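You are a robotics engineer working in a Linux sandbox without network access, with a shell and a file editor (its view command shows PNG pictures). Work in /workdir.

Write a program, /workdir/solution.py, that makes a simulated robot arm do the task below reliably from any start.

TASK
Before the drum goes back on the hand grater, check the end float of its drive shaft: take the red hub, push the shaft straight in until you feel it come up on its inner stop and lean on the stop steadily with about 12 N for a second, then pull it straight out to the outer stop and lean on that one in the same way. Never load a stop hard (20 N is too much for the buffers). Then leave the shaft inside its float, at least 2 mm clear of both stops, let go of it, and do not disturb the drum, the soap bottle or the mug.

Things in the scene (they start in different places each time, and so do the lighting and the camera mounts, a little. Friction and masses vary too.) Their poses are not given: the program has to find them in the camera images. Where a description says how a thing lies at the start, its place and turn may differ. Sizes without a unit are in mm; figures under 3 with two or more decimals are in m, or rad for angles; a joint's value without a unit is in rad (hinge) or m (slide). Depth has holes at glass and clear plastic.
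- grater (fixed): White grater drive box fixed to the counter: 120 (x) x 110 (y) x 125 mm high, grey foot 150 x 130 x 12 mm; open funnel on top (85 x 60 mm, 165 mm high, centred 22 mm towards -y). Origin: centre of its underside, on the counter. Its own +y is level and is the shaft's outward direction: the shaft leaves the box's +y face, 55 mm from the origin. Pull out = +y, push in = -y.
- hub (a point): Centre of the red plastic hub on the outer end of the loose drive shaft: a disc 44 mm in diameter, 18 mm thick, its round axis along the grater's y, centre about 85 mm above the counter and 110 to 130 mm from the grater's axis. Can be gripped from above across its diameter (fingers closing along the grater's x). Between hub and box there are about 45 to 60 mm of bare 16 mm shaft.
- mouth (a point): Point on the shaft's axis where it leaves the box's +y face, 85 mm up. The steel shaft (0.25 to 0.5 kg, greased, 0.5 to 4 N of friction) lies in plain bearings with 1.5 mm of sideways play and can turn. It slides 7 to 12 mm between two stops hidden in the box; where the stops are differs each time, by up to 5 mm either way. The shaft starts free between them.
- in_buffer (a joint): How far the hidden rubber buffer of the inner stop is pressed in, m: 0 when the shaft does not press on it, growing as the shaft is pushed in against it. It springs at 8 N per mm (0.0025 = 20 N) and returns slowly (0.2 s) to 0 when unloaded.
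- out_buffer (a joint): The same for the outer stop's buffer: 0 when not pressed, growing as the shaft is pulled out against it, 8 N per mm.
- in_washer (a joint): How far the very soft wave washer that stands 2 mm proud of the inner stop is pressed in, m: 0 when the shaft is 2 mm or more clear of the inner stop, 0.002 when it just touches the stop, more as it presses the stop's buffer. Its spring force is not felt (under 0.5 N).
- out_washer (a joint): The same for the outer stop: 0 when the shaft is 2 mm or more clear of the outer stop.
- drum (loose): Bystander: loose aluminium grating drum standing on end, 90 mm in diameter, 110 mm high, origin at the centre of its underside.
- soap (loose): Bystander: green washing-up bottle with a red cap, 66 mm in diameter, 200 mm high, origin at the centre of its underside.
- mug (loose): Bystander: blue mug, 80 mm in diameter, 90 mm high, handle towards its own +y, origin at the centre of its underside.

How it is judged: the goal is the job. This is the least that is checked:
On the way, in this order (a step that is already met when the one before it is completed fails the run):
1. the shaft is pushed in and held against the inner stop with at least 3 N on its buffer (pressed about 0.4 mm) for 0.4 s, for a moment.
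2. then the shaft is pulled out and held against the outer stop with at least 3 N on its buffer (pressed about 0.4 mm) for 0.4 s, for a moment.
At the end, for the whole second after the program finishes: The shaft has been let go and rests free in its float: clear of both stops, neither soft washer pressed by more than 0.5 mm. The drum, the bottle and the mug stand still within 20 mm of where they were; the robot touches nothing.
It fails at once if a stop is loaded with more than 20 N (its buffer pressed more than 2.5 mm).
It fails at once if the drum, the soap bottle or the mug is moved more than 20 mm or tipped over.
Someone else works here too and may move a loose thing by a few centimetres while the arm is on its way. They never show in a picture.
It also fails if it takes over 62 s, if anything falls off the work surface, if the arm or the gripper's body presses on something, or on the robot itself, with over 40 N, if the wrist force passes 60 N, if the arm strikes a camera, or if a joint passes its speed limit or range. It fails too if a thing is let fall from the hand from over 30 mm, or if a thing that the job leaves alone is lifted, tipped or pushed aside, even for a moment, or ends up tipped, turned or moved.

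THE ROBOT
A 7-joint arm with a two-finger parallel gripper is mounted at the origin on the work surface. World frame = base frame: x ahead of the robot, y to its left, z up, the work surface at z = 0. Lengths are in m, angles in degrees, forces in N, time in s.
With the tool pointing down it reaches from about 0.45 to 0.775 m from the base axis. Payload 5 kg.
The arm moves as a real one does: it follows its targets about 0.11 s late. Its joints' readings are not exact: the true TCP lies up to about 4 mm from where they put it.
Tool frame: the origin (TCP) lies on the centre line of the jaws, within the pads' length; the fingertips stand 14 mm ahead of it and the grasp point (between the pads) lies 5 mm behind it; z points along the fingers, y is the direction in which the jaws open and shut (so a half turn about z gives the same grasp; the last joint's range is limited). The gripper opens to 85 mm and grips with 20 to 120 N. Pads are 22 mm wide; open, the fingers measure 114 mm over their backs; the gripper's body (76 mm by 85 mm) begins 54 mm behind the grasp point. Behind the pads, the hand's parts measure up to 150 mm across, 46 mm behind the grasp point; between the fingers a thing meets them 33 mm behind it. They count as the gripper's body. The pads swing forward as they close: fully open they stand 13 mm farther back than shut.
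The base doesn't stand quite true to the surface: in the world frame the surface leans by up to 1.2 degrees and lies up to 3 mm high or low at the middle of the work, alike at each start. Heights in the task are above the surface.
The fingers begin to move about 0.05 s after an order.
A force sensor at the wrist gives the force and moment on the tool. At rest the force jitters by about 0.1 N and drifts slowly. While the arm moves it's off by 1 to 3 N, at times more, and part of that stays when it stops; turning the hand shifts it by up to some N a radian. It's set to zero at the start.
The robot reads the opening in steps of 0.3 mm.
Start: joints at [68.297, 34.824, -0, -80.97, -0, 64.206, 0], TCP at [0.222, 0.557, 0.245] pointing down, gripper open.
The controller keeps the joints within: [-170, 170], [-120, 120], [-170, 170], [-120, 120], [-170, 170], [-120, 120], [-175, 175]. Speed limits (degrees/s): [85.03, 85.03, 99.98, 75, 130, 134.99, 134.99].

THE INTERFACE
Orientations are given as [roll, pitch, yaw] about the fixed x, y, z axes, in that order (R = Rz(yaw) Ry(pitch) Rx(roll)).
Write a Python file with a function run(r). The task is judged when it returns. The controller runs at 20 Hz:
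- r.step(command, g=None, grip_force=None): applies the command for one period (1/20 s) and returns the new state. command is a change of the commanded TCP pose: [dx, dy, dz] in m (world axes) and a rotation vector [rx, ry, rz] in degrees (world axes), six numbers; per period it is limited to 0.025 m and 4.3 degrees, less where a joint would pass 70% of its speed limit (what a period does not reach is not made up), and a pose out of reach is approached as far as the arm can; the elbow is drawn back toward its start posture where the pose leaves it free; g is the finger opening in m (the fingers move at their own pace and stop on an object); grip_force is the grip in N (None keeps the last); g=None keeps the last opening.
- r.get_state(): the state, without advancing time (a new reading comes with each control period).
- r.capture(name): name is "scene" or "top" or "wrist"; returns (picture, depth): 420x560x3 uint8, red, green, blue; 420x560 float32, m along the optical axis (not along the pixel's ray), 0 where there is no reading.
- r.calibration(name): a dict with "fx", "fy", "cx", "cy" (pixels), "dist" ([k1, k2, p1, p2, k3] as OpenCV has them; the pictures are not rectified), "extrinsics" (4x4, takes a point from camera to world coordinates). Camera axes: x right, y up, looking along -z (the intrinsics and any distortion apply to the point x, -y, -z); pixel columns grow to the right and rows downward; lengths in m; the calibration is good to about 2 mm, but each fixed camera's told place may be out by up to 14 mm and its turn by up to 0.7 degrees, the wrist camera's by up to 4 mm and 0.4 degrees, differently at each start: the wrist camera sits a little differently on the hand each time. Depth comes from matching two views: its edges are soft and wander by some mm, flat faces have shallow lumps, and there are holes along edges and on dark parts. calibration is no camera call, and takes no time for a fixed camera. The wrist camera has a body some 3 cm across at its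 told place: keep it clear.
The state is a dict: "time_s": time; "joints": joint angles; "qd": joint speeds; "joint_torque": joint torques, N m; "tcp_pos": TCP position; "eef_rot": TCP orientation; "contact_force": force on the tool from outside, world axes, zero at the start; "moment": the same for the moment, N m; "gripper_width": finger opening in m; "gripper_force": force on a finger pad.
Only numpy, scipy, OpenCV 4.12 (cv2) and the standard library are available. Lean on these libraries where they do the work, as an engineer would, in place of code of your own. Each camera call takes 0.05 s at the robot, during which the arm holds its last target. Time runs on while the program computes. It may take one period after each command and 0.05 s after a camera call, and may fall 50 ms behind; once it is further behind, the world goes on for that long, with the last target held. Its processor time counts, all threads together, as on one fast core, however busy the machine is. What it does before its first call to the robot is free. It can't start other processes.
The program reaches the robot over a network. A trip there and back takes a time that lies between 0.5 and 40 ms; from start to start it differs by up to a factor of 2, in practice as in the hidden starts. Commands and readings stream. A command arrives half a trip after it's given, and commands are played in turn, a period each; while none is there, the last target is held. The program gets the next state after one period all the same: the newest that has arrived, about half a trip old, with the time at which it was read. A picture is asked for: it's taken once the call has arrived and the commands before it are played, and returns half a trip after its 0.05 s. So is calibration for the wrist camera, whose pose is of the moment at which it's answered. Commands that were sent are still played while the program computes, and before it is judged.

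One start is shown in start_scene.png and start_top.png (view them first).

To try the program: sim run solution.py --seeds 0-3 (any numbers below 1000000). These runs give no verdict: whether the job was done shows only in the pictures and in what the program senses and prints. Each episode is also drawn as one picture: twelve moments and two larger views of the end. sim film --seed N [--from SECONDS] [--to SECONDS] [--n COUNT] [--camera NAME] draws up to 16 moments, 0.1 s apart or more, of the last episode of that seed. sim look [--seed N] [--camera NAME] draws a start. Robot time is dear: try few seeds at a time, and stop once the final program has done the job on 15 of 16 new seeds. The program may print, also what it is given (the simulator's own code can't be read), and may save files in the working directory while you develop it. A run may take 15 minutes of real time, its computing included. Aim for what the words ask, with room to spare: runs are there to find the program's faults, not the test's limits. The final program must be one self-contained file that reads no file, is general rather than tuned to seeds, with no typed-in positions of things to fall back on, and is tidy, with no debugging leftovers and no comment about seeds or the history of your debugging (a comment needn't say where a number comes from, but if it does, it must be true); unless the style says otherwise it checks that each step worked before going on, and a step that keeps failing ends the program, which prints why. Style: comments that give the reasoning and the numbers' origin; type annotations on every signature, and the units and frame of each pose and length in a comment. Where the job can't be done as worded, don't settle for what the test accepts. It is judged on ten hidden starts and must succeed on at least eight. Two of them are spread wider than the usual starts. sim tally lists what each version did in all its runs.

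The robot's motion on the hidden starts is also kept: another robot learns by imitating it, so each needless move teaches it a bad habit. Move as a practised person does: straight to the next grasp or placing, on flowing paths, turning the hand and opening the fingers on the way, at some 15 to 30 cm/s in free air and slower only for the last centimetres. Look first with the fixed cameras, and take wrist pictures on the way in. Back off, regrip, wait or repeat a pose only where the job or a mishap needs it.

View /workdir/start_scene.png

View /workdir/start_top.png

```bash
cd /workdir; ls -la; sim --help; sim run --help; sim look --help; sim film --help; nproc; python3 -V
```

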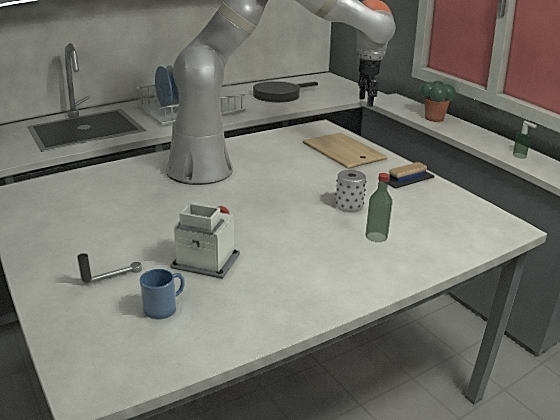

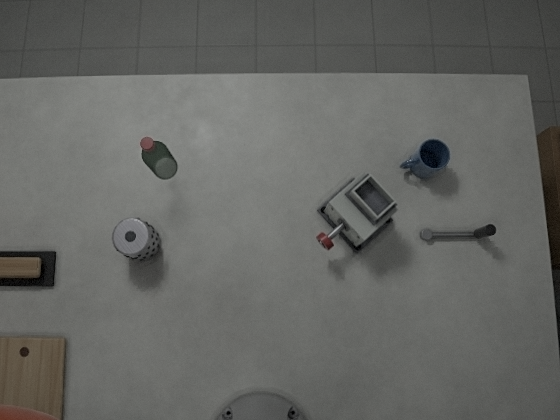

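```text
total 608
drwxr-xr-x  3 agent agent   4096 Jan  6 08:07 .
drwxr-xr-x 23 root  root    4096 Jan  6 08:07 ..
drwxr-xr-x  2 agent agent   4096 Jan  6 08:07 pics
-rw-r--r--  1 agent agent 336118 Jan  1  1970 start_scene.png
-rw-r--r--  1 agent agent 267032 Jan  1  1970 start_top.png
usage: sim [-h] {run,look,film,tally} ...

positional arguments:
  {run,look,film,tally}

options:
  -h, --help            show this help message and exit
usage: sim run [-h] [--seeds SEEDS] [--film] program

positional arguments:
  program

options:
  -h, --help     show this help message and exit
  --seeds SEEDS
  --film
usage: sim look [-h] [--seed SEED] [--camera CAMERA]

options:
  -h, --help       show this help message and exit
  --seed SEED
  --camera CAMERA
usage: sim film [-h] [--seed SEED] [--from START] [--to STOP] [--n N]
                [--camera CAMERA]

options:
  -h, --help       show this help message and exit
  --seed SEED
  --from START
  --to STOP
  --n N
  --camera CAMERA
4
Python 3.13.15
```

```bash
cd /workdir; for s in 0 1 2 3 4 5 6 7 8 9 10 11; do sim look --seed $s --camera top; done; sim look --seed 0 --camera wrist; ls pics; sim tally
```

```text
picture: /workdir/pics/look_1.png
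picture: /workdir/pics/look_2.png
picture: /workdir/pics/look_3.png
picture: /workdir/pics/look_4.png
picture: /workdir/pics/look_5.png
picture: /workdir/pics/look_6.png
picture: /workdir/pics/look_7.png
picture: /workdir/pics/look_8.png
picture: /workdir/pics/look_9.png
picture: /workdir/pics/look_10.png
picture: /workdir/pics/look_11.png
picture: /workdir/pics/look_12.png
picture: /workdir/pics/look_13.png
look_1.png
look_10.png
look_11.png
look_12.png
look_13.png
look_2.png
look_3.png
look_4.png
look_5.png
look_6.png
look_7.png
look_8.png
look_9.png
no runs yet
```

```bash
cd /workdir; python3 -c "
import cv2,numpy as np
im=[cv2.imread(f'pics/look_{i}.png') for i in range(1,13)]
print(im[0].shape)
im=[cv2.resize(i,(560,420)) for i in im]
cv2.imwrite('m.png',np.vstack([np.hstack(im[i*3:i*3+3]) for i in range(4)]))"
```

View /workdir/m.png

View /workdir/pics/look_13.png

```text
(420, 560, 3)
```

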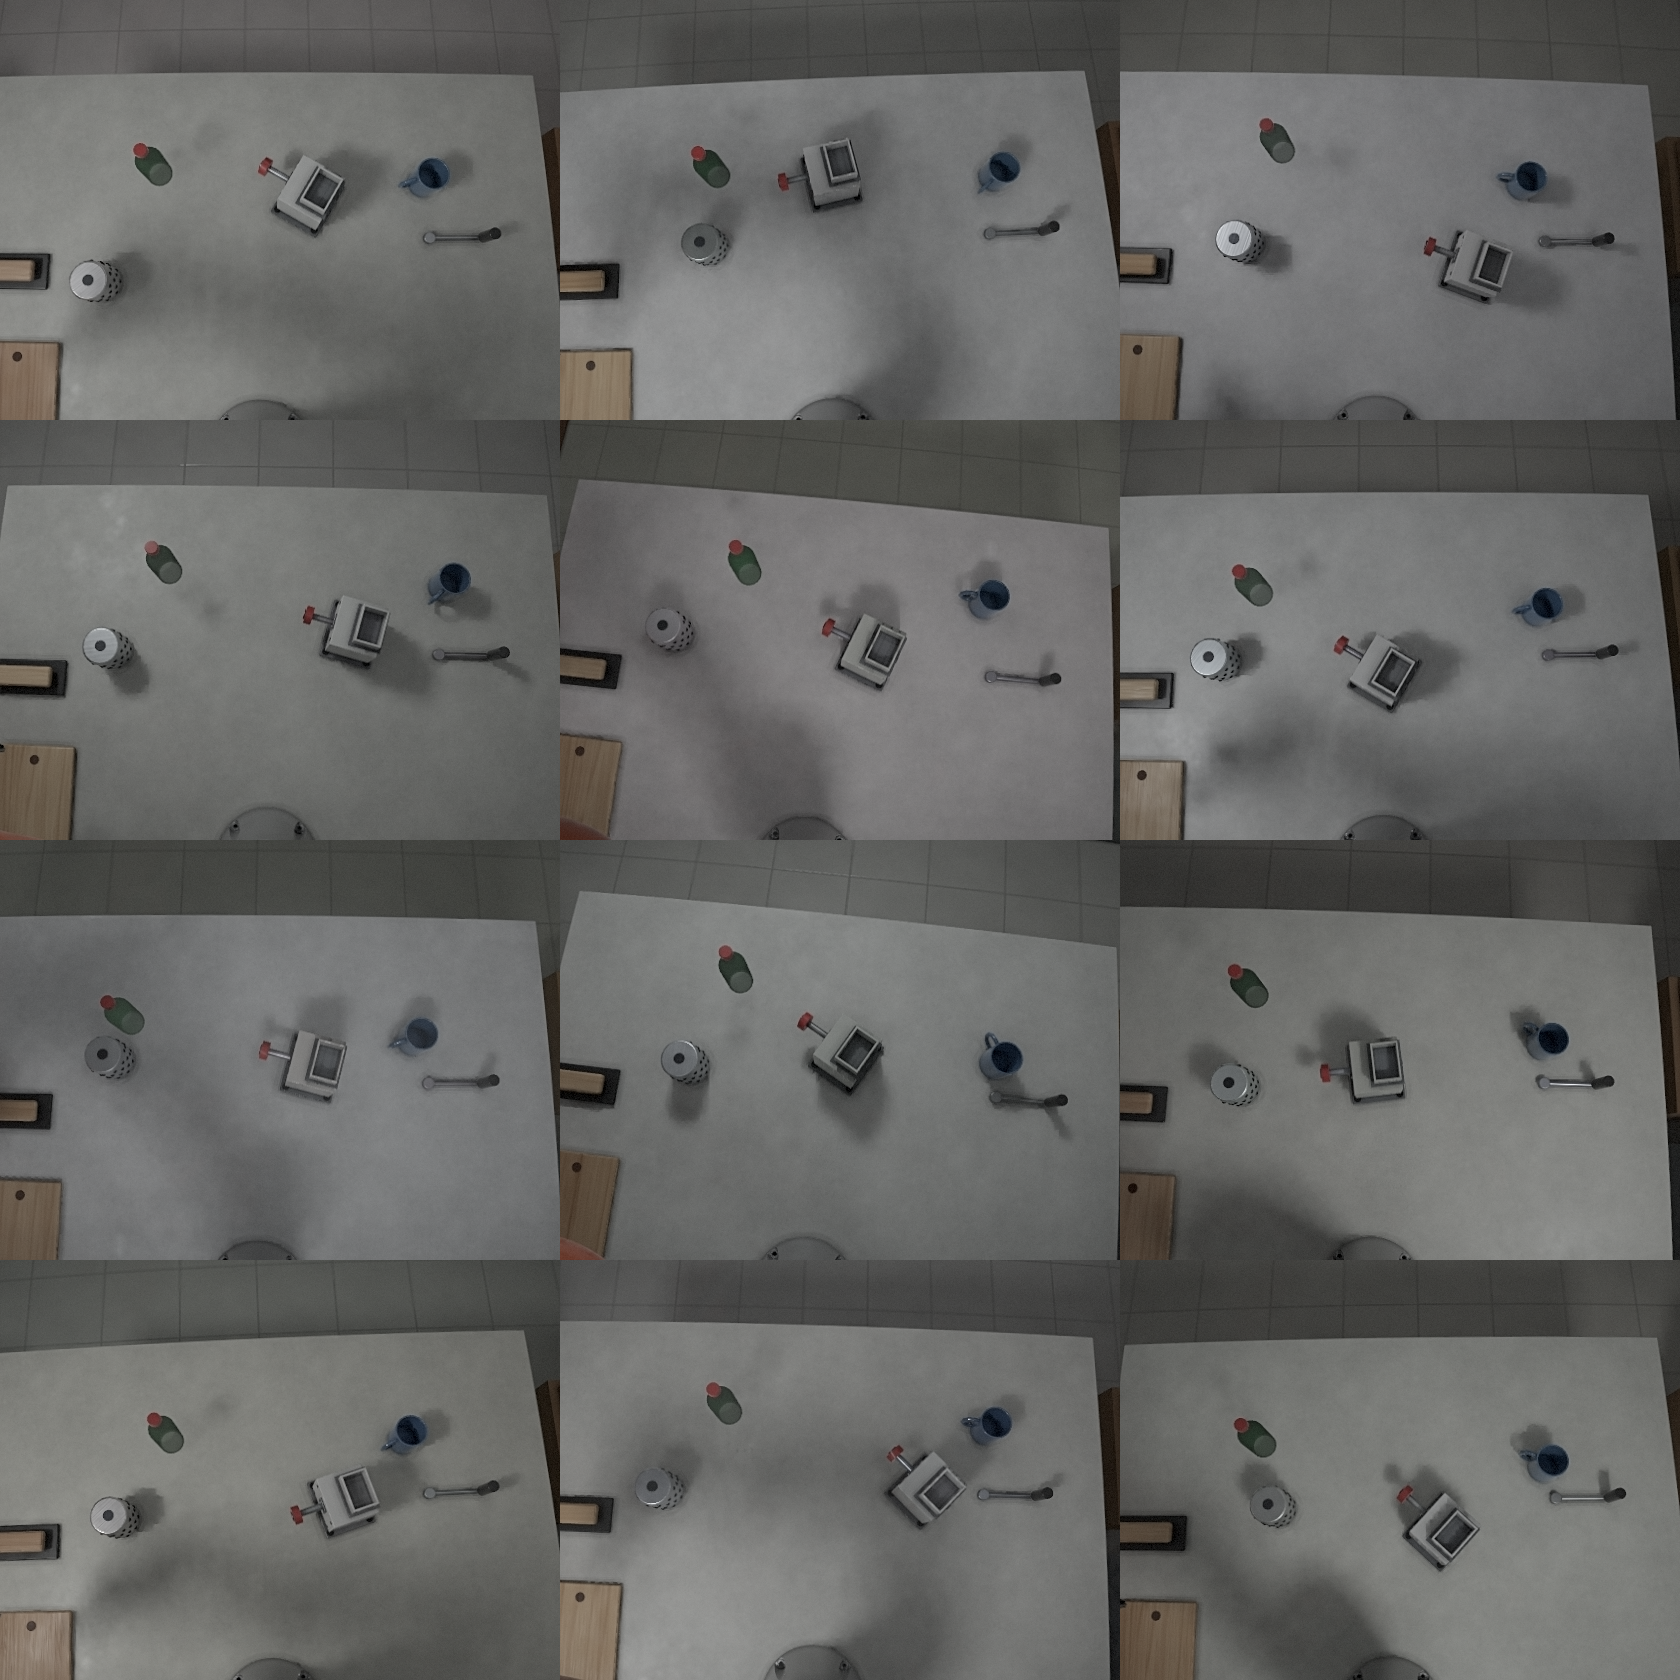

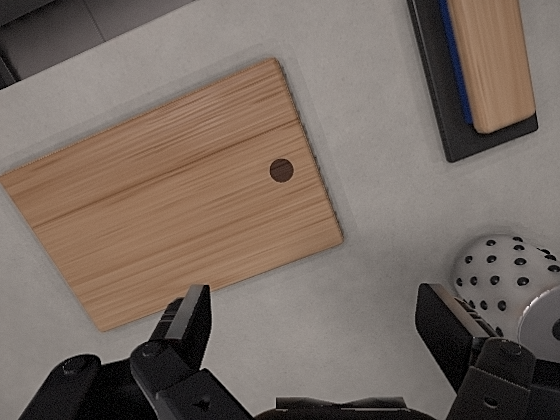

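```bash
cd /workdir; mkdir -p d; cat > grab.py <<'E'
import pickle,os,numpy as np
def run(r):
    o={'s':r.get_state()}
    for c in ('top','scene','wrist'):
        o[c]=(r.capture(c),r.calibration(c))
    n=len(os.listdir('d'))
    pickle.dump(o,open(f'd/g{n}.pkl','wb'))
    np.set_printoptions(precision=4,suppress=True)
    print(o['s']); 
    for c in ('top','wrist'): print(o[c][1])
E
sim run grab.py --seeds 0-3; ls d
```

```text
seed 0: ran (1.53 s)
  peaks (forces smoothed over 0.04 s; joint_speed as a share of its limit): {'wrist_N': 0.02, 'joint_speed': 0.0}
  printed:
    {'time_s': 0.0, 'joints': array([ 68.2949,  34.8234,   0.0033, -80.9697,  -0.    ,  64.2012,
             0.0032]), 'qd': array([-0.0494, -0.0253, -0.0331,  0.016 ,  0.0219,  0.1127,  0.0063]), 'joint_torque': array([ -0.8743, -58.6973,  -0.8299,  23.7402,  -0.6723,   0.0349,
             0.0288]), 'tcp_pos': array([0.2219, 0.5575, 0.2453]), 'eef_rot': array([-179.9981,   -0.0057,   68.2943]), 'contact_force': array([0., 0., 0.]), 'moment': array([-0.0014, -0.0009, -0.0021]), 'gripper_force': 0.0, 'gripper_width': 0.08552599999999999}
    {'fx': 488.173710189213, 'fy': 488.173710189213, 'cx': 271.51556920946604, 'cy': 207.03316361648763, 'dist': array([-0.0835,  0.    ,  0.    ,  0.    ,  0.    ]), 'extrinsics': array([[-0.013 ,  0.9828, -0.184 ,  0.3639],
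           [-0.9998, -0.0152, -0.0105, -0.0433],
           [-0.0131,  0.1838,  0.9829,  1.2009],
           [ 0.    ,  0.    ,  0.    ,  1.    ]])}
    {'fx': 350.21911949075064, 'fy': 350.21911949075064, 'cx': 279.37511494061965, 'cy': 215.3289303689281, 'dist': array([0.008, 0.   , 0.   , 0.   , 0.   ]), 'extrinsics': array([[ 0.9291,  0.3533,  0.1093,  0.2382],
           [-0.3698,  0.8873,  0.2755,  0.6319],
           [ 0.0003, -0.2964,  0.9551,  0.3738],
           [ 0.    ,  0.    ,  0.    ,  1.    ]])}
seed 1: ran (1.54 s)
  peaks (forces smoothed over 0.04 s; joint_speed as a share of its limit): {'wrist_N': 0.02, 'joint_speed': 0.0}
  printed:
    {'time_s': 0.0, 'joints': array([ 68.2969,  34.8253,   0.0004, -80.9718,   0.0006,  64.2067,
            -0.0009]), 'qd': array([-0.0425, -0.0078,  0.0569,  0.0568,  0.0278,  0.0769,  0.0199]), 'joint_torque': array([ -0.8701, -58.6661,  -0.8149,  23.7774,  -0.6444,   0.0469,
             0.0283]), 'tcp_pos': array([0.2219, 0.5574, 0.2453]), 'eef_rot': array([-179.9993,    0.0038,   68.2979]), 'contact_force': array([0., 0., 0.]), 'moment': array([ 0.002 , -0.0046,  0.0014]), 'gripper_force': 0.0, 'gripper_width': 0.08552599999999999}
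    {'fx': 488.173710189213, 'fy': 488.173710189213, 'cx': 271.51556920946604, 'cy': 207.03316361648763, 'dist': array([-0.0835,  0.    ,  0.    ,  0.    ,  0.    ]), 'extrinsics': array([[-0.0416,  0.9806, -0.1917,  0.3358],
           [-0.9988, -0.046 , -0.0187, -0.0303],
           [-0.0272,  0.1907,  0.9813,  1.2167],
           [ 0.    ,  0.    ,  0.    ,  1.    ]])}
    {'fx': 350.21911949075064, 'fy': 350.21911949075064, 'cx': 279.37511494061965, 'cy': 215.3289303689281, 'dist': array([0.008, 0.   , 0.   , 0.   , 0.   ]), 'extrinsics': array([[ 0.9291,  0.3533,  0.1093,  0.2382],
           [-0.3698,  0.8873,  0.2755,  0.6319],
           [ 0.0003, -0.2964,  0.9551,  0.3738],
           [ 0.    ,  0.    ,  0.    ,  1.    ]])}
seed 2: ran (1.58 s)
  peaks (forces smoothed over 0.04 s; joint_speed as a share of its limit): {'wrist_N': 0.02, 'joint_speed': 0.0}
  printed:
    {'time_s': 0.0, 'joints': array([ 68.2997,  34.8254,   0.0017, -80.9699,  -0.0017,  64.2084,
             0.0005]), 'qd': array([ 0.0272,  0.011 ,  0.0342, -0.0184,  0.022 ,  0.0528,  0.0053]), 'joint_torque': array([ -0.8748, -58.6948,  -0.8616,  23.7399,  -0.6637,   0.0371,
            -0.005 ]), 'tcp_pos': array([0.2218, 0.5575, 0.2453]), 'eef_rot': array([179.9995,   0.0037,  68.3014]), 'contact_force': array([0., 0., 0.]), 'moment': array([ 0.0005,  0.0027, -0.0015]), 'gripper_force': 0.0, 'gripper_width': 0.08552599999999999}
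    {'fx': 488.173710189213, 'fy': 488.173710189213, 'cx': 271.51556920946604, 'cy': 207.03316361648763, 'dist': array([-0.0835,  0.    ,  0.    ,  0.    ,  0.    ]), 'extrinsics': array([[ 0.0108,  0.9816, -0.1906,  0.3542],
           [-0.9999,  0.0128,  0.0094, -0.0178],
           [ 0.0116,  0.1905,  0.9816,  1.2325],
           [ 0.    ,  0.    ,  0.    ,  1.    ]])}
    {'fx': 350.21911949075064, 'fy': 350.21911949075064, 'cx': 279.37511494061965, 'cy': 215.3289303689281, 'dist': array([0.008, 0.   , 0.   , 0.   , 0.   ]), 'extrinsics': array([[ 0.9291,  0.3533,  0.1093,  0.2382],
           [-0.3698,  0.8873,  0.2755,  0.6319],
           [ 0.0003, -0.2964,  0.9551,  0.3738],
           [ 0.    ,  0.    ,  0.    ,  1.    ]])}
seed 3: ran (1.57 s)
  peaks (forces smoothed over 0.04 s; joint_speed as a share of its limit): {'wrist_N': 0.02, 'joint_speed': 0.0}
  printed:
    {'time_s': 0.0, 'joints': array([ 68.2977,  34.825 ,  -0.0004, -80.9701,   0.0034,  64.2056,
             0.0012]), 'qd': array([ 0.0025,  0.0203, -0.0034, -0.0074, -0.0008,  0.0123, -0.0009]), 'joint_torque': array([ -0.8431, -58.6814,  -0.8453,  23.7113,  -0.6645,   0.0552,
             0.0348]), 'tcp_pos': array([0.2219, 0.5575, 0.2453]), 'eef_rot': array([-179.9971,    0.0008,   68.2948]), 'contact_force': array([0., 0., 0.]), 'moment': array([-0.0013, -0.0019, -0.0029]), 'gripper_force': 0.0, 'gripper_width': 0.08552599999999999}
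    {'fx': 488.173710189213, 'fy': 488.173710189213, 'cx': 271.51556920946604, 'cy': 207.03316361648763, 'dist': array([-0.0835,  0.    ,  0.    ,  0.    ,  0.    ]), 'extrinsics': array([[ 0.0233,  0.9872, -0.1581,  0.3673],
           [-0.9996,  0.0204, -0.0199, -0.0333],
           [-0.0164,  0.1584,  0.9872,  1.2292],
           [ 0.    ,  0.    ,  0.    ,  1.    ]])}
    {'fx': 350.21911949075064, 'fy': 350.21911949075064, 'cx': 279.37511494061965, 'cy': 215.3289303689281, 'dist': array([0.008, 0.   , 0.   , 0.   , 0.   ]), 'extrinsics': array([[ 0.9291,  0.3533,  0.1093,  0.2382],
           [-0.3698,  0.8873,  0.2755,  0.6319],
           [ 0.0003, -0.2964,  0.9551,  0.3738],
           [ 0.    ,  0.    ,  0.    ,  1.    ]])}
4 run
g0.pkl
g1.pkl
g2.pkl
g3.pkl
```

```bash
cd /workdir; cat > v.py <<'E'
import pickle,cv2,numpy as np
def cloud(dep,c):
    K=np.array([[c['fx'],0,c['cx']],[0,c['fy'],c['cy']],[0,0,1]])
    v,u=np.mgrid[:420,:560]
    n=cv2.undistortPoints(np.stack([u,v],-1).reshape(-1,1,2).astype(np.float32),K,np.array(c['dist'])).reshape(420,560,2)
    P=np.stack([n[...,0]*dep,-n[...,1]*dep,-dep],-1)
    E=np.array(c['extrinsics']);return P@E[:3,:3].T+E[:3,3]
if __name__=='__main__':
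  rows=[];w=[]
  for i,(u,v) in enumerate([(300,190),(260,175),(350,260),(350,210)]):
    o=pickle.load(open(f'd/g{i}.pkl','rb'));(im,dep),c=o['top'];P=cloud(dep,c)
    z=cv2.applyColorMap(np.clip((P[...,2]+.02)/.2*255,0,255).astype(np.uint8),cv2.COLORMAP_TURBO);z[dep==0]=0
    f=lambda a:cv2.resize(a[v-55:v+55,u-55:u+55],None,fx=4,fy=4,interpolation=0)
    (wi,wd),c=o['wrist']
    z2=cv2.applyColorMap(np.clip(wd/.4*255,0,255).astype(np.uint8),cv2.COLORMAP_TURBO);z2[wd==0]=0
    rows.append(np.vstack([f(im[...,::-1]),f(z),cv2.resize(wi[...,::-1],(440,330)),cv2.resize(z2,(440,330))]))
  cv2.imwrite('m.png',np.hstack(rows))
E
python3 v.py
```

View /workdir/m.png

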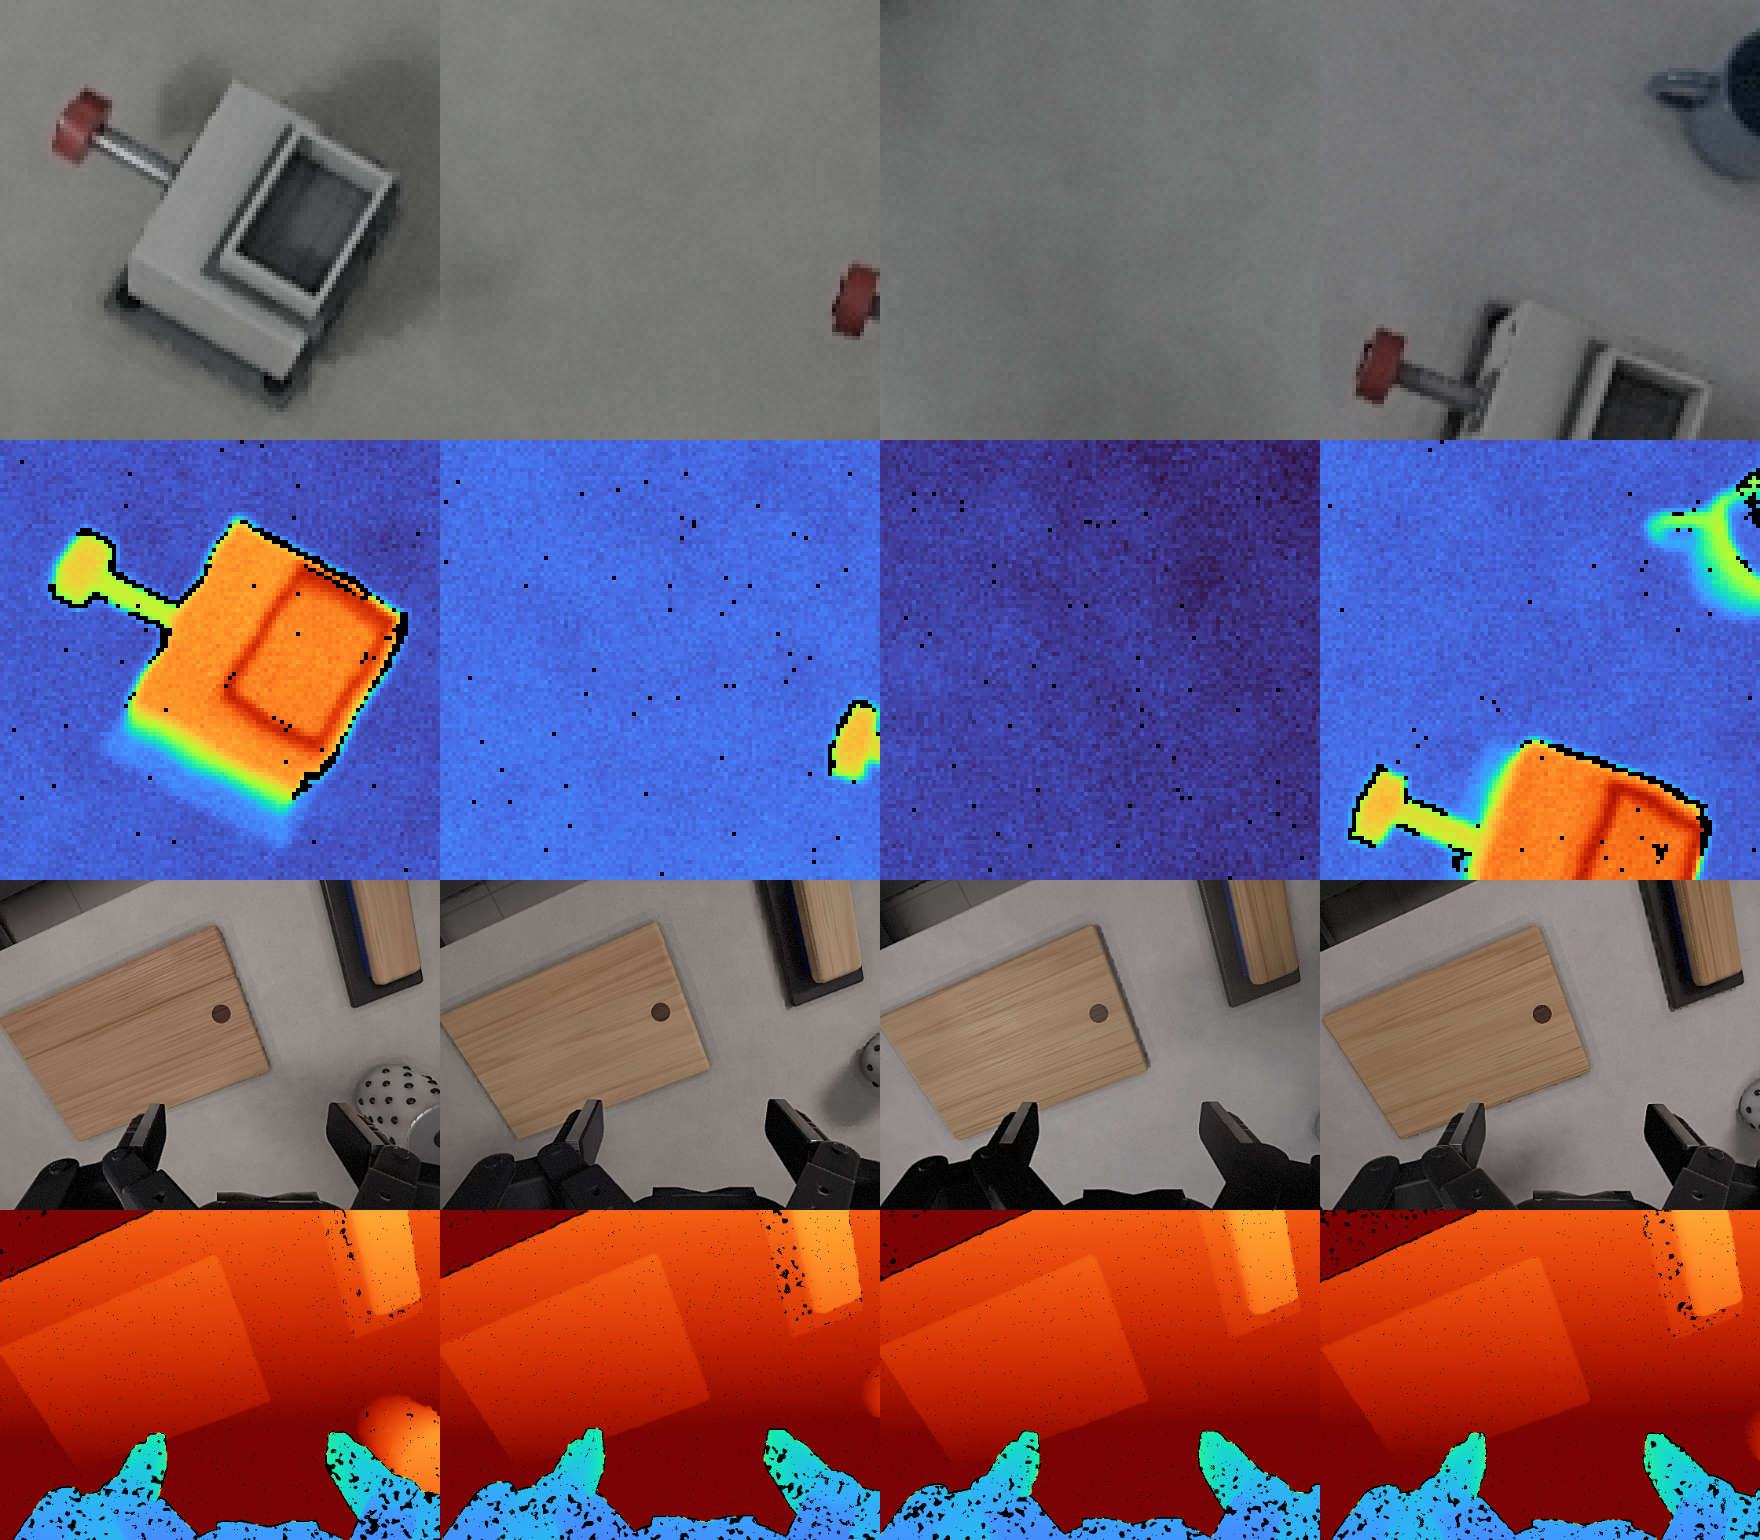

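```bash
cd /workdir; cat > a1.py <<'E'
import pickle,os,time,numpy as np,cv2
from scipy.spatial.transform import Rotation as Rot
def cloud(dep,c):
    K=np.array([[c['fx'],0,c['cx']],[0,c['fy'],c['cy']],[0,0,1]])
    v,u=np.mgrid[:420,:560]
    n=cv2.undistortPoints(np.stack([u,v],-1).reshape(-1,1,2).astype(np.float32),K,np.array(c['dist'])).reshape(420,560,2)
    P=np.stack([n[...,0]*dep,-n[...,1]*dep,-dep],-1)
    E=np.array(c['extrinsics']);return P@E[:3,:3].T+E[:3,3]
def sm(u):
    u=np.clip(u,0,1);return u*u*(3-2*u)
def run(r):
    o={'s':r.get_state(),'wc':r.calibration('wrist')};log=[]
    c=r.calibration('top');im,dep=r.capture('top');o['top']=((im,dep),c)
    P=cloud(dep,c);f=im.astype(float)
    red=(f[...,0]>1.5*f[...,1])&(f[...,0]>1.5*f[...,2])&(dep>0)&(P[...,2]>.06)&(P[...,2]<.135)&(P[...,0]>.3)
    n,l,st,_=cv2.connectedComponentsWithStats(red.astype(np.uint8));k=1+st[1:,4].argmax()
    hub=P[l==k].mean(0);hub[2]-=.017
    d=np.linalg.norm(P[...,:2]-hub[:2],axis=-1)
    b=(d<.2)&(d>.035)&(dep>0)&(P[...,2]>hub[2]+.03)&(P[...,2]<.19)
    n,l,st,_=cv2.connectedComponentsWithStats(b.astype(np.uint8));k=1+st[1:,4].argmax()
    cen=np.array(cv2.minAreaRect(P[l==k][:,:2].astype(np.float32))[0])
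    yaw=np.degrees(np.arctan2(*(hub[:2]-cen)[::-1]));print(hub,cen,yaw)
    s=r.get_state();p0=s['tcp_pos'].copy();y0=s['eef_rot'][2];p=p0.copy();y=y0
    T=3.6
    for i in range(1,100):
        t=i*.05
        q=p0+(hub-p0)*sm(t/T);q[2]=p0[2]+(hub[2]+.04-p0[2])*sm((t-T+.7)/1.6);yy=y0+(yaw-y0)*sm(t/T)
        s=r.step([*(q-p),0,0,yy-y]);p=q;y=yy;log.append((s,p,y))
        if i==76:
            o['sb']=s;o['w1']=r.capture('wrist');o['sa']=r.get_state();o['c1']=r.calibration('wrist');o['sc']=r.get_state()
    for i in range(8):
        s=r.step([0]*6);log.append((s,p,y))
    o['w2']=r.capture('wrist');o['c2']=r.calibration('wrist');o['log']=log;o['hub']=hub;o['yaw']=yaw
    print([(o[k]['time_s'],o[k]['tcp_pos']) for k in('sb','sa','sc')],s,p,y)
    nm=f"d/a_{int(hub[0]*1000)}_{int(hub[1]*1000)}.pkl";print(nm)
    pickle.dump(o,open(nm,'wb'))
E
sim run a1.py --seeds 0-2
```

```text
seed 0: ran (6.94 s)
  peaks (forces smoothed over 0.04 s; joint_speed as a share of its limit): {'wrist_N': 1.95, 'joint_speed': 0.35}
  printed:
    [ 0.66763925 -0.01706557  0.08125984] [ 0.60746115 -0.12354077] 60.52555435316713
    [(3.8833, array([ 0.66759462, -0.01707428,  0.18584615])), (3.9667, array([ 0.66766775, -0.01710193,  0.17655899])), (3.9833, array([ 0.66758126, -0.01707054,  0.17514747]))] {'time_s': 5.5333, 'joints': array([  0.07286527,  51.73692681,  -2.72510379, -70.56073044,
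             2.53107789,  57.75283947, -63.49114064]), 'qd': array([-0.69150558, -0.06494762,  1.06421754, -0.0147255 , -0.95946317,
            0.02605438,  0.61698523]), 'joint_torque': array([-9.13748928e-01, -6.94414419e+01, -1.93139181e+00,  2.25610275e+01,
           -6.18089036e-01, -5.11242488e-02, -4.11356763e-03]), 'tcp_pos': array([ 0.66767672, -0.0170799 ,  0.12130252]), 'eef_rot': array([ 1.79994970e+02, -3.89817536e-03,  6.05247295e+01]), 'contact_force': array([ 0.29228826, -0.05746789, -0.09298151]), 'moment': array([-0.007638  , -0.01324038,  0.00141065]), 'gripper_force': 0.0, 'gripper_width': 0.08552599999999999} [ 0.66763925 -0.01706557  0.12125984] 60.52555435316713
    d/a_667_-17.pkl
seed 1: ran (6.95 s)
  peaks (forces smoothed over 0.04 s; joint_speed as a share of its limit): {'wrist_N': 2.04, 'joint_speed': 0.31}
  printed:
    [0.62311309 0.10470287 0.07437332] [ 0.64892048 -0.01247992] 102.42009250837252
    [(3.8917, array([0.62308975, 0.10473251, 0.1825412 ])), (3.9667, array([0.62312303, 0.10472437, 0.17361954])), (3.9917, array([0.62304769, 0.10467283, 0.1712373 ]))] {'time_s': 5.5417, 'joints': array([  9.65819724,  48.07240936,  -0.18611676, -78.948764  ,
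             0.17594148,  52.97675126, -92.9963542 ]), 'qd': array([-0.04996193, -0.05489831,  0.06442573,  0.02066584, -0.12790643,
            0.01698102,  0.02192396]), 'joint_torque': array([-1.07573391e+00, -6.58571718e+01, -1.06795847e+00,  2.12937791e+01,
           -6.01952559e-01,  5.47196093e-02,  2.10441809e-02]), 'tcp_pos': array([0.62310784, 0.10475844, 0.11439767]), 'eef_rot': array([ 1.79997547e+02, -1.87985662e-03,  1.02424254e+02]), 'contact_force': array([0.75198825, 0.99176826, 0.21437897]), 'moment': array([-0.00131777, -0.00089371, -0.01542336]), 'gripper_force': 0.0, 'gripper_width': 0.08552599999999999} [0.62311309 0.10470287 0.11437332] 102.42009250837252
    d/a_623_104.pkl
seed 2: ran (6.99 s)
  peaks (forces smoothed over 0.04 s; joint_speed as a share of its limit): {'wrist_N': 1.78, 'joint_speed': 0.38}
  printed:
    [ 0.48142304 -0.1184818   0.08787048] [ 0.44339171 -0.23520085] 71.95249918950724
    [(3.9, array([ 0.4814478 , -0.11840747,  0.1899713 ])), (3.9833, array([ 0.48148638, -0.11839491,  0.18102377])), (4.0167, array([ 0.4814217 , -0.11843097,  0.17849178]))] {'time_s': 5.5667, 'joints': array([  -8.14289808,   33.31889741,   -7.29798892, -105.13749036,
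              5.99682572,   41.91224239,  -90.67697656]), 'qd': array([-1.56801566e+00, -1.26718317e-01,  2.02146825e+00, -1.20408190e-03,
           -1.63217118e+00, -1.34722213e-01,  1.32082087e+00]), 'joint_torque': array([-2.38362787e-01, -5.00783970e+01, -2.72094650e+00,  1.78624544e+01,
           -3.70856392e-01, -2.27574405e-02,  1.87480054e-02]), 'tcp_pos': array([ 0.48145232, -0.11843476,  0.12790077]), 'eef_rot': array([ 1.79998858e+02, -6.54671269e-04,  7.19558947e+01]), 'contact_force': array([ 0.19638675, -0.06905823, -0.01977407]), 'moment': array([-0.00402624, -0.0011244 ,  0.00583418]), 'gripper_force': 0.0, 'gripper_width': 0.08552599999999999} [ 0.48142304 -0.1184818   0.12787048] 71.95249918950724
    d/a_481_-118.pkl
seed 0 drawn, picture: /workdir/pics/film_7_0.png
seed 1 drawn, picture: /workdir/pics/film_7_1.png
seed 2 drawn, picture: /workdir/pics/film_7_2.png
3 run
```

```bash
cd /workdir; cat > v2.py <<'E'
import pickle,cv2,numpy as np,glob
from v import cloud
np.set_printoptions(precision=4,suppress=True,linewidth=150)
rows=[]
for f in sorted(glob.glob('d/a_*')):
    o=pickle.load(open(f,'rb'));col=[]
    for w,c in(('w1','c1'),('w2','c2')):
        im,dep=o[w];P=cloud(dep,o[c])
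        z=cv2.applyColorMap(np.clip((P[...,2]+.02)/.2*255,0,255).astype(np.uint8),cv2.COLORMAP_TURBO);z[dep==0]=0
        col+=[im[...,::-1],z]
    rows.append(np.vstack(col))
    print(np.array([[s['time_s'],*s['contact_force'],*(1000*(p-s['tcp_pos']))] for s,p,y in o['log']][60::3]))
cv2.imwrite('m.png',np.hstack(rows))
E
python3 v2.py
```

View /workdir/m.png

```text
[[  3.15     0.6725  -0.688    0.8805   7.9749 -21.2293  -2.6867]
 [  3.3      0.4305  -1.2973   0.6841   6.3258 -16.9477  -6.9457]
 [  3.45    -0.0426   0.0231   0.5804   4.5657 -12.1056 -10.2882]
 [  3.6      0.0605  -0.6482   0.6182   2.5372  -6.8184 -12.6813]
 [  3.75     0.0192  -0.4638   0.5753   0.4676  -1.3692 -14.034 ]
 [  3.9     -0.1728   0.3004   0.5017  -0.0248  -0.0743 -14.3416]
 [  4.1667  -1.0435   0.2436   1.4339  -0.1696   0.0047 -12.4862]
 [  4.3167   0.2353   0.089    0.1064  -0.0373   0.0196 -11.952 ]
 [  4.4667  -0.3754   0.7062  -0.0277  -0.0637  -0.019   -9.3788]
 [  4.6167   0.0868  -0.4463   0.2951   0.0413  -0.0153  -5.5827]
 [  4.7667   0.2722   0.1966  -0.3689   0.0389  -0.0429  -1.2247]
 [  4.9167   0.1626  -0.0832  -0.1241   0.0271  -0.016   -0.0416]
 [  5.0667  -0.0071  -0.1032   0.0125  -0.0216  -0.0139  -0.0389]
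 [  5.2167  -0.0271  -0.0165  -0.0355  -0.0585  -0.0115  -0.0423]
 [  5.3667   0.0978  -0.003   -0.0218   0.0109  -0.035   -0.0044]
 [  5.5167   0.1177  -0.0098   0.1395  -0.0242  -0.0376  -0.0254]]
[[  3.1417   0.6829   0.4762   0.6465  11.6467 -13.2501  -2.859 ]
 [  3.2917   1.2815   1.2621  -0.2352   9.2562 -10.5816  -7.2871]
 [  3.4417   1.2235   0.2557   1.4339   6.6297  -7.5793 -10.8023]
 [  3.5917   0.7751   0.5441  -0.7474   3.6865  -4.2064 -13.2708]
 [  3.7417   1.651    0.5976   0.173    0.7066  -0.7796 -14.5833]
 [  3.8917   0.2321   0.6224  -0.029    0.0233  -0.0296 -14.906 ]
 [  4.1417   1.087    1.2386   1.614   -0.1368  -0.0354 -13.2071]
 [  4.2917   0.9161   0.9141   0.157   -0.0078  -0.0636 -12.4137]
 [  4.4417   0.491    0.5874   0.1175   0.0221  -0.029   -9.6283]
 [  4.5917   0.7267   0.5696  -0.0949   0.0598   0.0318  -5.716 ]
 [  4.7417   0.9373   0.9022  -0.497    0.0785   0.011   -1.1159]
 [  4.8917   0.6996   1.0006   0.0359   0.0361   0.0104  -0.0285]
 [  5.0417   0.6138   0.9432   0.196    0.0408  -0.0225  -0.0158]
 [  5.1917   0.6197   0.9138   0.2551   0.0521  -0.0534   0.0162]
 [  5.3417   0.6809   0.9299   0.1801   0.0242  -0.0331   0.0099]
 [  5.4917   0.7465   0.9136   0.1221   0.0304  -0.0704   0.0008]]
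[[  3.1333   0.3411  -0.2411   0.3515  12.903  -16.7572  -2.6965]
 [  3.2833   0.9377  -0.6675   0.3339  10.253  -13.3106  -6.92  ]
 [  3.4333   0.4648  -0.3248   1.0706   7.3324  -9.4662 -10.2305]
 [  3.5833   0.5889  -0.6138   0.1613   4.0938  -5.2485 -12.5145]
 [  3.7333   0.6215  -0.6333   0.2513   0.7729  -0.9393 -13.8292]
 [  3.8833   0.7741  -0.1645  -0.1204   0.0446   0.0087 -14.1183]
 [  4.1333   0.4964  -1.3472   1.1183  -0.1491   0.0227 -12.514 ]
 [  4.2833   0.3516  -0.0618  -0.0832  -0.0467   0.0184 -11.7756]
 [  4.4333  -0.122    0.0723  -0.2897   0.0253   0.0194  -9.0747]
 [  4.5833   0.488   -0.1137  -0.5414   0.0203   0.0248  -5.4094]
 [  4.7333   0.4601  -0.2175  -0.2492   0.0661   0.0642  -1.0336]
 [  4.8833   0.2821  -0.046   -0.04     0.0596  -0.0003   0.0358]
 [  5.0333   0.2797  -0.034   -0.0402  -0.0019   0.0534   0.0339]
 [  5.1833   0.3526   0.032   -0.0564  -0.0234   0.0526   0.0228]
 [  5.3333   0.265   -0.0722   0.0773  -0.0093   0.0504   0.0078]
 [  5.4833   0.3099   0.      -0.0131  -0.0334   0.032    0.0196]]
```

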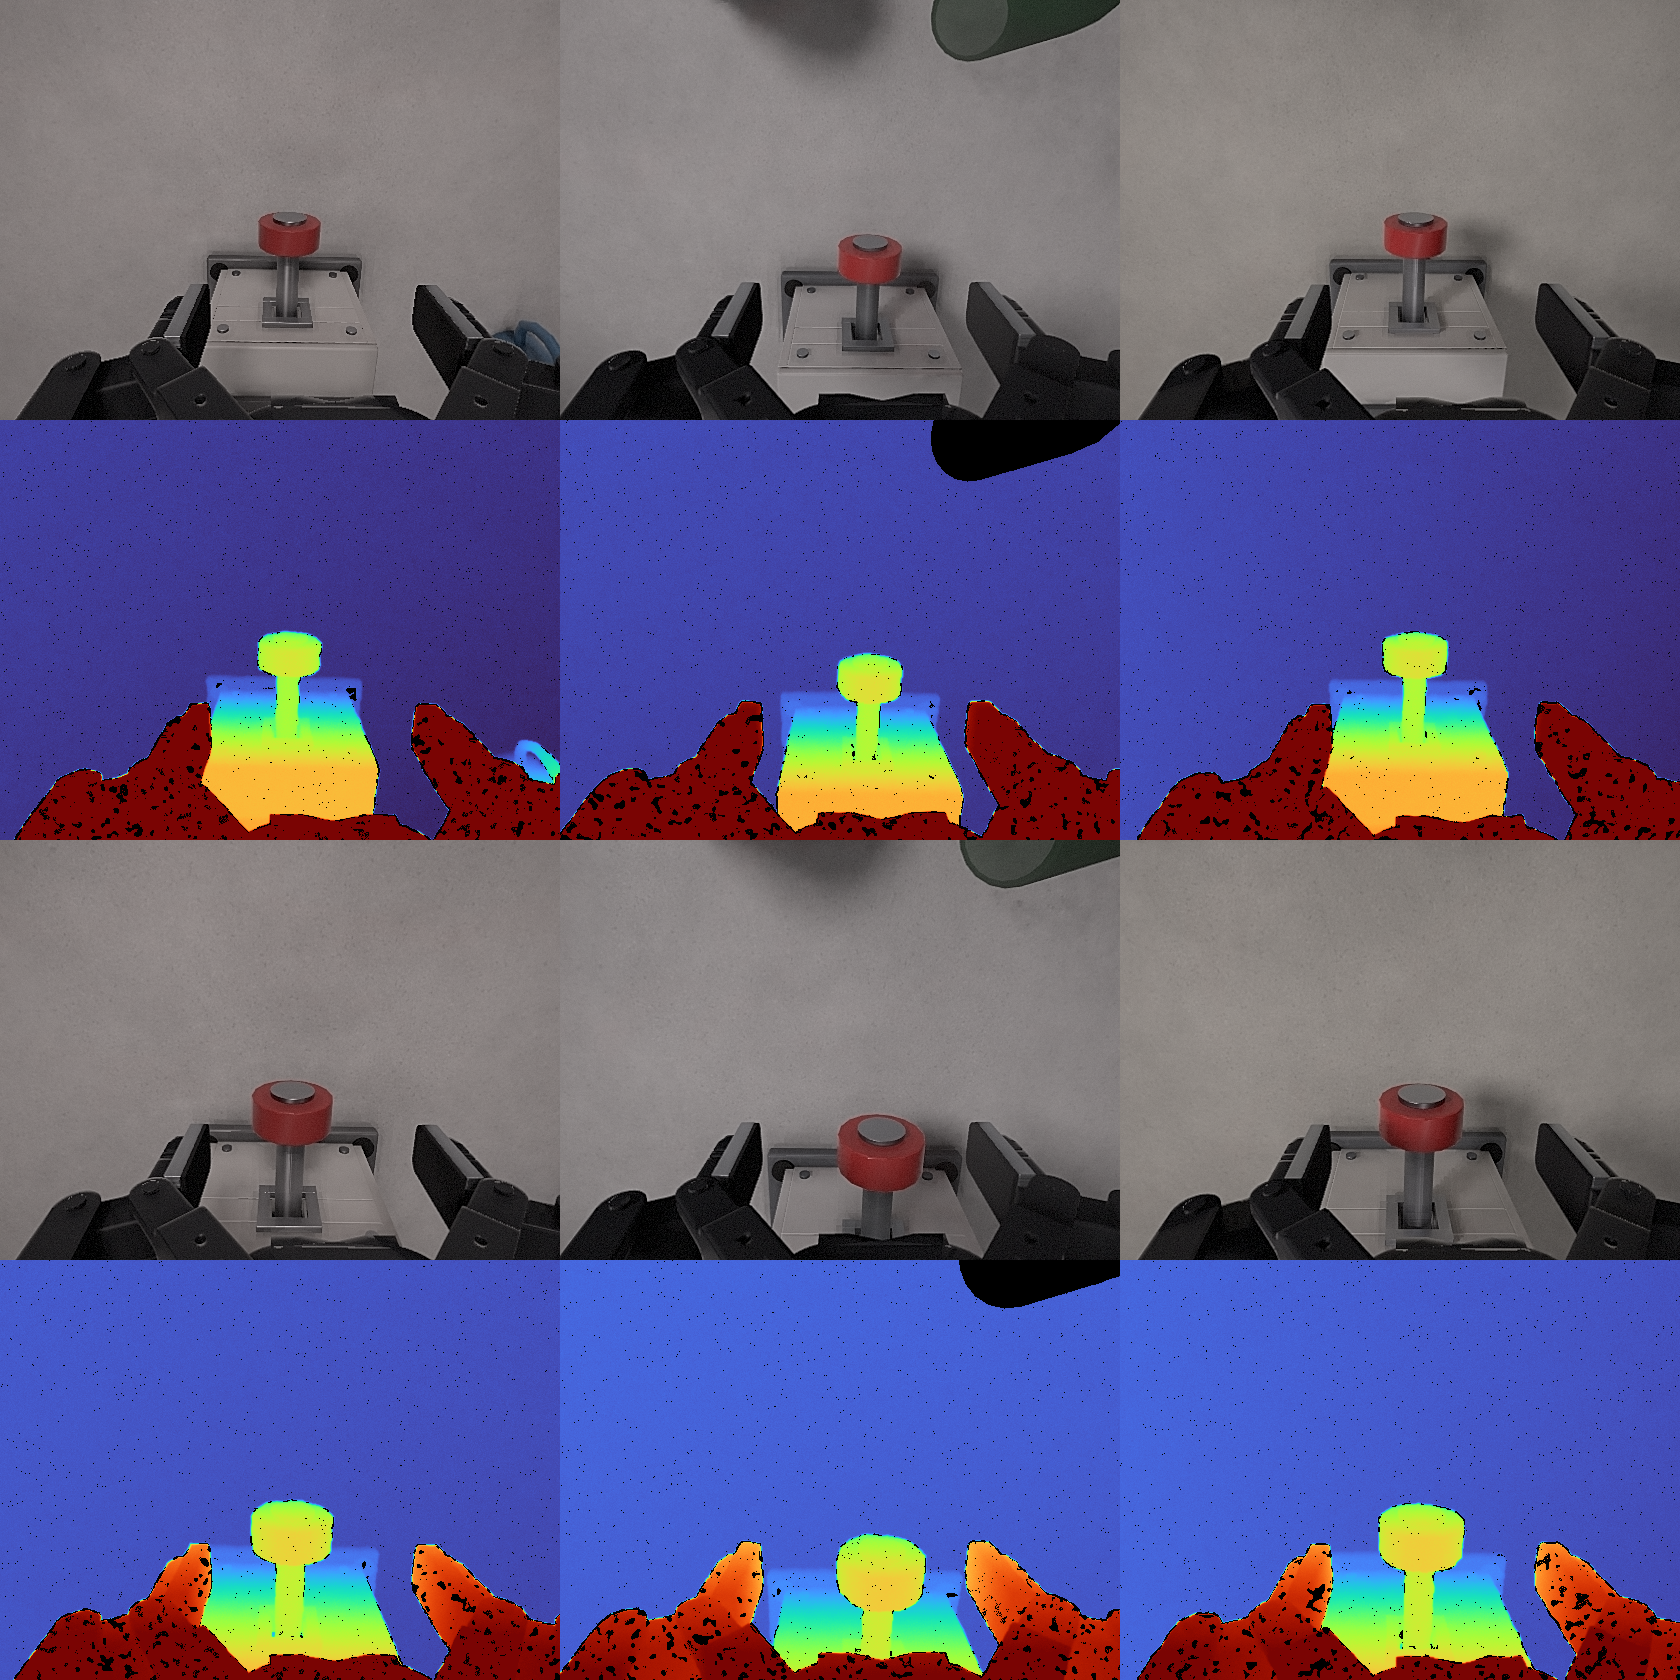

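```bash
cd /workdir; cat > solution.py <<'E'
"""Check the end float of the grater's drive shaft by feel.

The top camera finds the hub, one wrist picture on the way down refines it,
and from the grip on the arm is steered by the wrist force.

Lengths are in m, forces in N, times in s and angles in degrees. Points and
directions are in the world (base) frame unless a comment says otherwise; a
"height" is measured from the counter, which leans a little in that frame.
"""
from dataclasses import dataclass
from typing import Any

import cv2
import numpy as np
from scipy import ndimage, optimize
from scipy.spatial.transform import Rotation

Array = np.ndarray
UP = np.array([0.0, 0.0, 1.0])
PERIOD = 0.05

HUB_HEIGHT = 0.085
HUB_DIAMETER = 0.044
BOX_HEIGHT = 0.125
FUNNEL_HEIGHT = 0.165


class StepFailed(Exception):
    """A step did not work; the message says why."""


def unit(vector: Array) -> Array:
    return vector / np.linalg.norm(vector)


class View:
    """One picture with its points in the world and the counter's plane."""

    def __init__(self, picture: Array, depth: Array, lens: dict[str, Any], pose: Array) -> None:
        """pose is 4x4, camera to world (m); depth is along the optical axis (m)."""
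        self.picture, self.depth, self.lens, self.pose = picture, depth, lens, pose
        rows, columns = np.mgrid[0:depth.shape[0]:2, 0:depth.shape[1]:2]
        self.valid = depth[::2, ::2] > 0
        self.points = self.points_at(columns, rows)
        self.plane = self._fit_counter()
        self.heights = self.height_of(self.points)

    def rays(self, columns: Array, rows: Array) -> Array:
        lens = self.lens
        matrix = np.array([[lens["fx"], 0, lens["cx"]], [0, lens["fy"], lens["cy"]], [0, 0, 1]])
        pixels = np.stack([columns, rows], axis=-1).astype(np.float64)
        x, y = cv2.undistortPoints(pixels.reshape(-1, 1, 2), matrix, np.asarray(lens["dist"]))[:, 0].T
        rays = np.column_stack([x, -y, -np.ones_like(x)]) @ self.pose[:3, :3].T
        return rays.reshape(*pixels.shape[:-1], 3)

    def points_at(self, columns: Array, rows: Array) -> Array:
        return self.pose[:3, 3] + self.rays(columns, rows) * self.depth[rows, columns][..., None]

    def _fit_counter(self) -> Array:
        points = self.points[::3, ::3][self.valid[::3, ::3]]
        design = np.column_stack([points[:, :2], np.ones(len(points))])
        plane = np.zeros(3)
        for band in (0.04, 0.012, 0.005):
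            near = np.abs(points[:, 2] - design @ plane) < band
            plane = np.linalg.lstsq(design[near], points[near, 2], rcond=None)[0]
        return plane

    def height_of(self, points: Array) -> Array:
        return points[..., 2] - points[..., :2] @ self.plane[:2] - self.plane[2]
E
cat > t.py <<'E'
import pickle,glob,time
from solution import *
np.set_printoptions(precision=4,suppress=True,linewidth=150)
def hubf(v):
    f=v.picture.astype(np.int16)
    red=(2*f[...,0]>3*np.maximum(f[...,1],f[...,2]))&(f[...,0]>35)
    n,l,st,_=cv2.connectedComponentsWithStats(red.astype(np.uint8))
    out=[]
    for k in range(1,n):
        if st[k,4]<40: continue
        rr,cc=np.nonzero(l==k);ok=v.depth[rr,cc]>0
        if ok.sum()<10: continue
        h=np.median(v.height_of(v.points_at(cc[ok],rr[ok])))
        if not .07<h<.12: continue
        m=cv2.moments(cv2.convexHull(np.column_stack([cc,rr])))
        ray=v.rays(np.array(m['m10']/m['m00']),np.array(m['m01']/m['m00']));o=v.pose[:3,3]
        t=(v.height_of(o)-.085)/(v.height_of(o)-v.height_of(o+ray))
        out.append((o+t*ray,h,st[k,4],m['m00']*t*t/v.lens['fx']**2*1e6,np.percentile(v.height_of(v.points_at(cc[ok],rr[ok])),90)))
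    return out
for f in sorted(glob.glob('d/a_*')):
    o=pickle.load(open(f,'rb'));print(f,o['yaw'])
    (im,dep),c=o['top'];t0=time.time();v=View(im,dep,c,c['extrinsics']);print(time.time()-t0,v.plane,hubf(v))
    for w,c in(('w1','c1'),('w2','c2')):
        v=View(*o[w],o[c],o[c]['extrinsics']);H=hubf(v);print(v.plane,H);h=H[0][0]
        a=np.radians(o['yaw']);out=np.array([np.cos(a),np.sin(a),0]);side=np.cross(UP,out)
        x=(v.points-h)@side;y=(v.points-h)@out
        m=v.valid&(v.heights>.03)&(v.heights<.11)&(abs(x)>.022)&(abs(x)<.05)&(y<-.035)&(y>-.095)
        A=np.column_stack([x[m],v.heights[m]-.085,np.ones(m.sum())]);s=optimize.least_squares(lambda p:A@p-y[m],[0,0,-.06],loss='soft_l1',f_scale=.001)
        print('  face',m.sum(),-np.degrees(s.x[0]),s.x[1:],np.std(s.fun))
        # fingers
        dep=v.depth
        for nm,mask in(('dep',(dep>0)&(dep<.165)),('dark',v.picture.max(2)<45)):
          res=[]
          for row in range(292,330,6):
            u=np.nonzero(mask[row])[0];res.append((u[u<250].max(),u[u>385].min()))
          print('  ',nm,np.array(res).T.tolist())
    s=o['s'];T=np.eye(4);T[:3,:3]=Rotation.from_euler('xyz',s['eef_rot'],degrees=True).as_matrix();T[:3,3]=s['tcp_pos']
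    he=np.linalg.inv(T)@o['wc']['extrinsics']
print(he)
for p in([0.011,.0428,0.001],[0.011,-.0428,.001],[-0.011,.0428,0.001],[-0.011,-.0428,.001]):
    q=np.linalg.inv(he)@[*p,1];print(q,279.375+350.2*q[0]/-q[2],215.3+350.2*q[1]/q[2])
E
python3 t.py
```

```text
d/a_481_-118.pkl 71.95249918950724
0.010267496109008789 [-0.0065  0.0171  0.011 ] [(array([ 0.484 , -0.1199,  0.0908]), np.float64(0.10181810506571601), np.int32(126), np.float64(686.587520899275), np.float64(0.1077653748640189))]
[-0.0053  0.0116 -0.0066] [(array([ 0.4724, -0.1272,  0.0744]), np.float64(0.10229711598780153), np.int32(2072), np.float64(1169.4787231342907), np.float64(0.10655643970714225))]
  face 969 -1.3294521649937947 [-0.0071 -0.0638] 0.0005514489944943708
   dep [[208, 208, 209, 209, 209, 210, 210], [416, 415, 415, 413, 413, 425, 414]]
   dark [[209, 209, 209, 209, 209, 209, 209], [415, 415, 414, 413, 412, 412, 413]]
[-0.0049  0.011   0.0013] [(array([ 0.4723, -0.1278,  0.0826]), np.float64(0.1020075958756041), np.int32(3737), np.float64(1332.4593689664916), np.float64(0.10644946794166381))]
  face 1673 -1.3472731328887144 [-0.0048 -0.063 ] 0.0015308046858027115
   dep [[209, 209, 209, 209, 210, 210, 210], [415, 415, 414, 413, 412, 413, 418]]
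   dark [[208, 215, 209, 223, 209, 209, 209], [416, 415, 414, 413, 413, 413, 414]]
d/a_623_104.pkl 102.42009250837252
0.008866310119628906 [-0.0146  0.0235  0.0017] [(array([0.6264, 0.1063, 0.0801]), np.float64(0.09974834984198588), np.int32(124), np.float64(670.4081882924368), np.float64(0.1062475458790756))]
[-0.0089  0.0098 -0.0021] [(array([0.6362, 0.0816, 0.078 ]), np.float64(0.10191359127751026), np.int32(2210), np.float64(1236.3938572755098), np.float64(0.10629762074819842))]
  face 1120 -0.9863458530785376 [-0.0069 -0.0608] 0.0008346475057242909
   dep [[200, 188, 200, 201, 201, 201, 201], [408, 408, 407, 406, 407, 406, 408]]
   dark [[248, 200, 200, 201, 201, 201, 200], [409, 408, 407, 407, 407, 406, 408]]
[-0.0082  0.0095  0.0058] [(array([0.6369, 0.0817, 0.0864]), np.float64(0.10103623096965338), np.int32(4554), np.float64(1469.196486990391), np.float64(0.10605437927031869))]
  face 1200 -0.7997817764300031 [-0.0061 -0.0604] 0.0021406757582626544
   dep [[200, 198, 200, 201, 201, 201, 201], [408, 408, 407, 406, 407, 407, 408]]
   dark [[199, 200, 200, 201, 201, 230, 233], [409, 409, 407, 386, 392, 386, 386]]
d/a_667_-17.pkl 60.52555435316713
0.008218050003051758 [-0.0131  0.0165  0.009 ] [(array([ 0.672 , -0.0165,  0.0849]), np.float64(0.10183816697115841), np.int32(121), np.float64(647.9818210885048), np.float64(0.1074255770779152))]
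[-0.0134  0.0129  0.0012] [(array([ 0.6609, -0.025 ,  0.077 ]), np.float64(0.10228164911174559), np.int32(2119), np.float64(1140.2254754061373), np.float64(0.10634244229043045))]
  face 1026 -0.8825365821196088 [ 0.0007 -0.0646] 0.0005810204586150691
   dep [[208, 208, 210, 206, 210, 210, 211], [422, 417, 417, 416, 416, 422, 422]]
   dark [[209, 209, 210, 210, 210, 210, 210], [418, 418, 417, 416, 415, 415, 417]]
[-0.0131  0.0129  0.0088] [(array([ 0.6615, -0.0251,  0.0848]), np.float64(0.10205635572366711), np.int32(4006), np.float64(1320.232304052008), np.float64(0.10631958333965302))]
  face 1650 -0.884812781321217 [-0.0018 -0.0645] 0.0010734712606806883
   dep [[208, 210, 210, 211, 211, 211, 211], [418, 417, 416, 416, 416, 416, 417]]
   dark [[239, 209, 217, 220, 235, 210, 210], [418, 418, 417, 416, 415, 415, 417]]
[[-0.      0.955   0.2965  0.0752]
 [ 1.      0.0001 -0.0003 -0.0124]
 [-0.0003  0.2965 -0.955  -0.1285]
 [ 0.      0.      0.      1.    ]]
[ 0.0551 -0.0229 -0.1427  1.    ] 414.69295775075125 271.5249540690615
[-0.0305 -0.0229 -0.1427  1.    ] 204.61656442670096 271.558334346325
[ 0.0551 -0.0439 -0.1492  1.    ] 408.7785511463212 318.3739852418695
[-0.0305 -0.0439 -0.1492  1.    ] 207.88523986402492 318.4145477185794
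```

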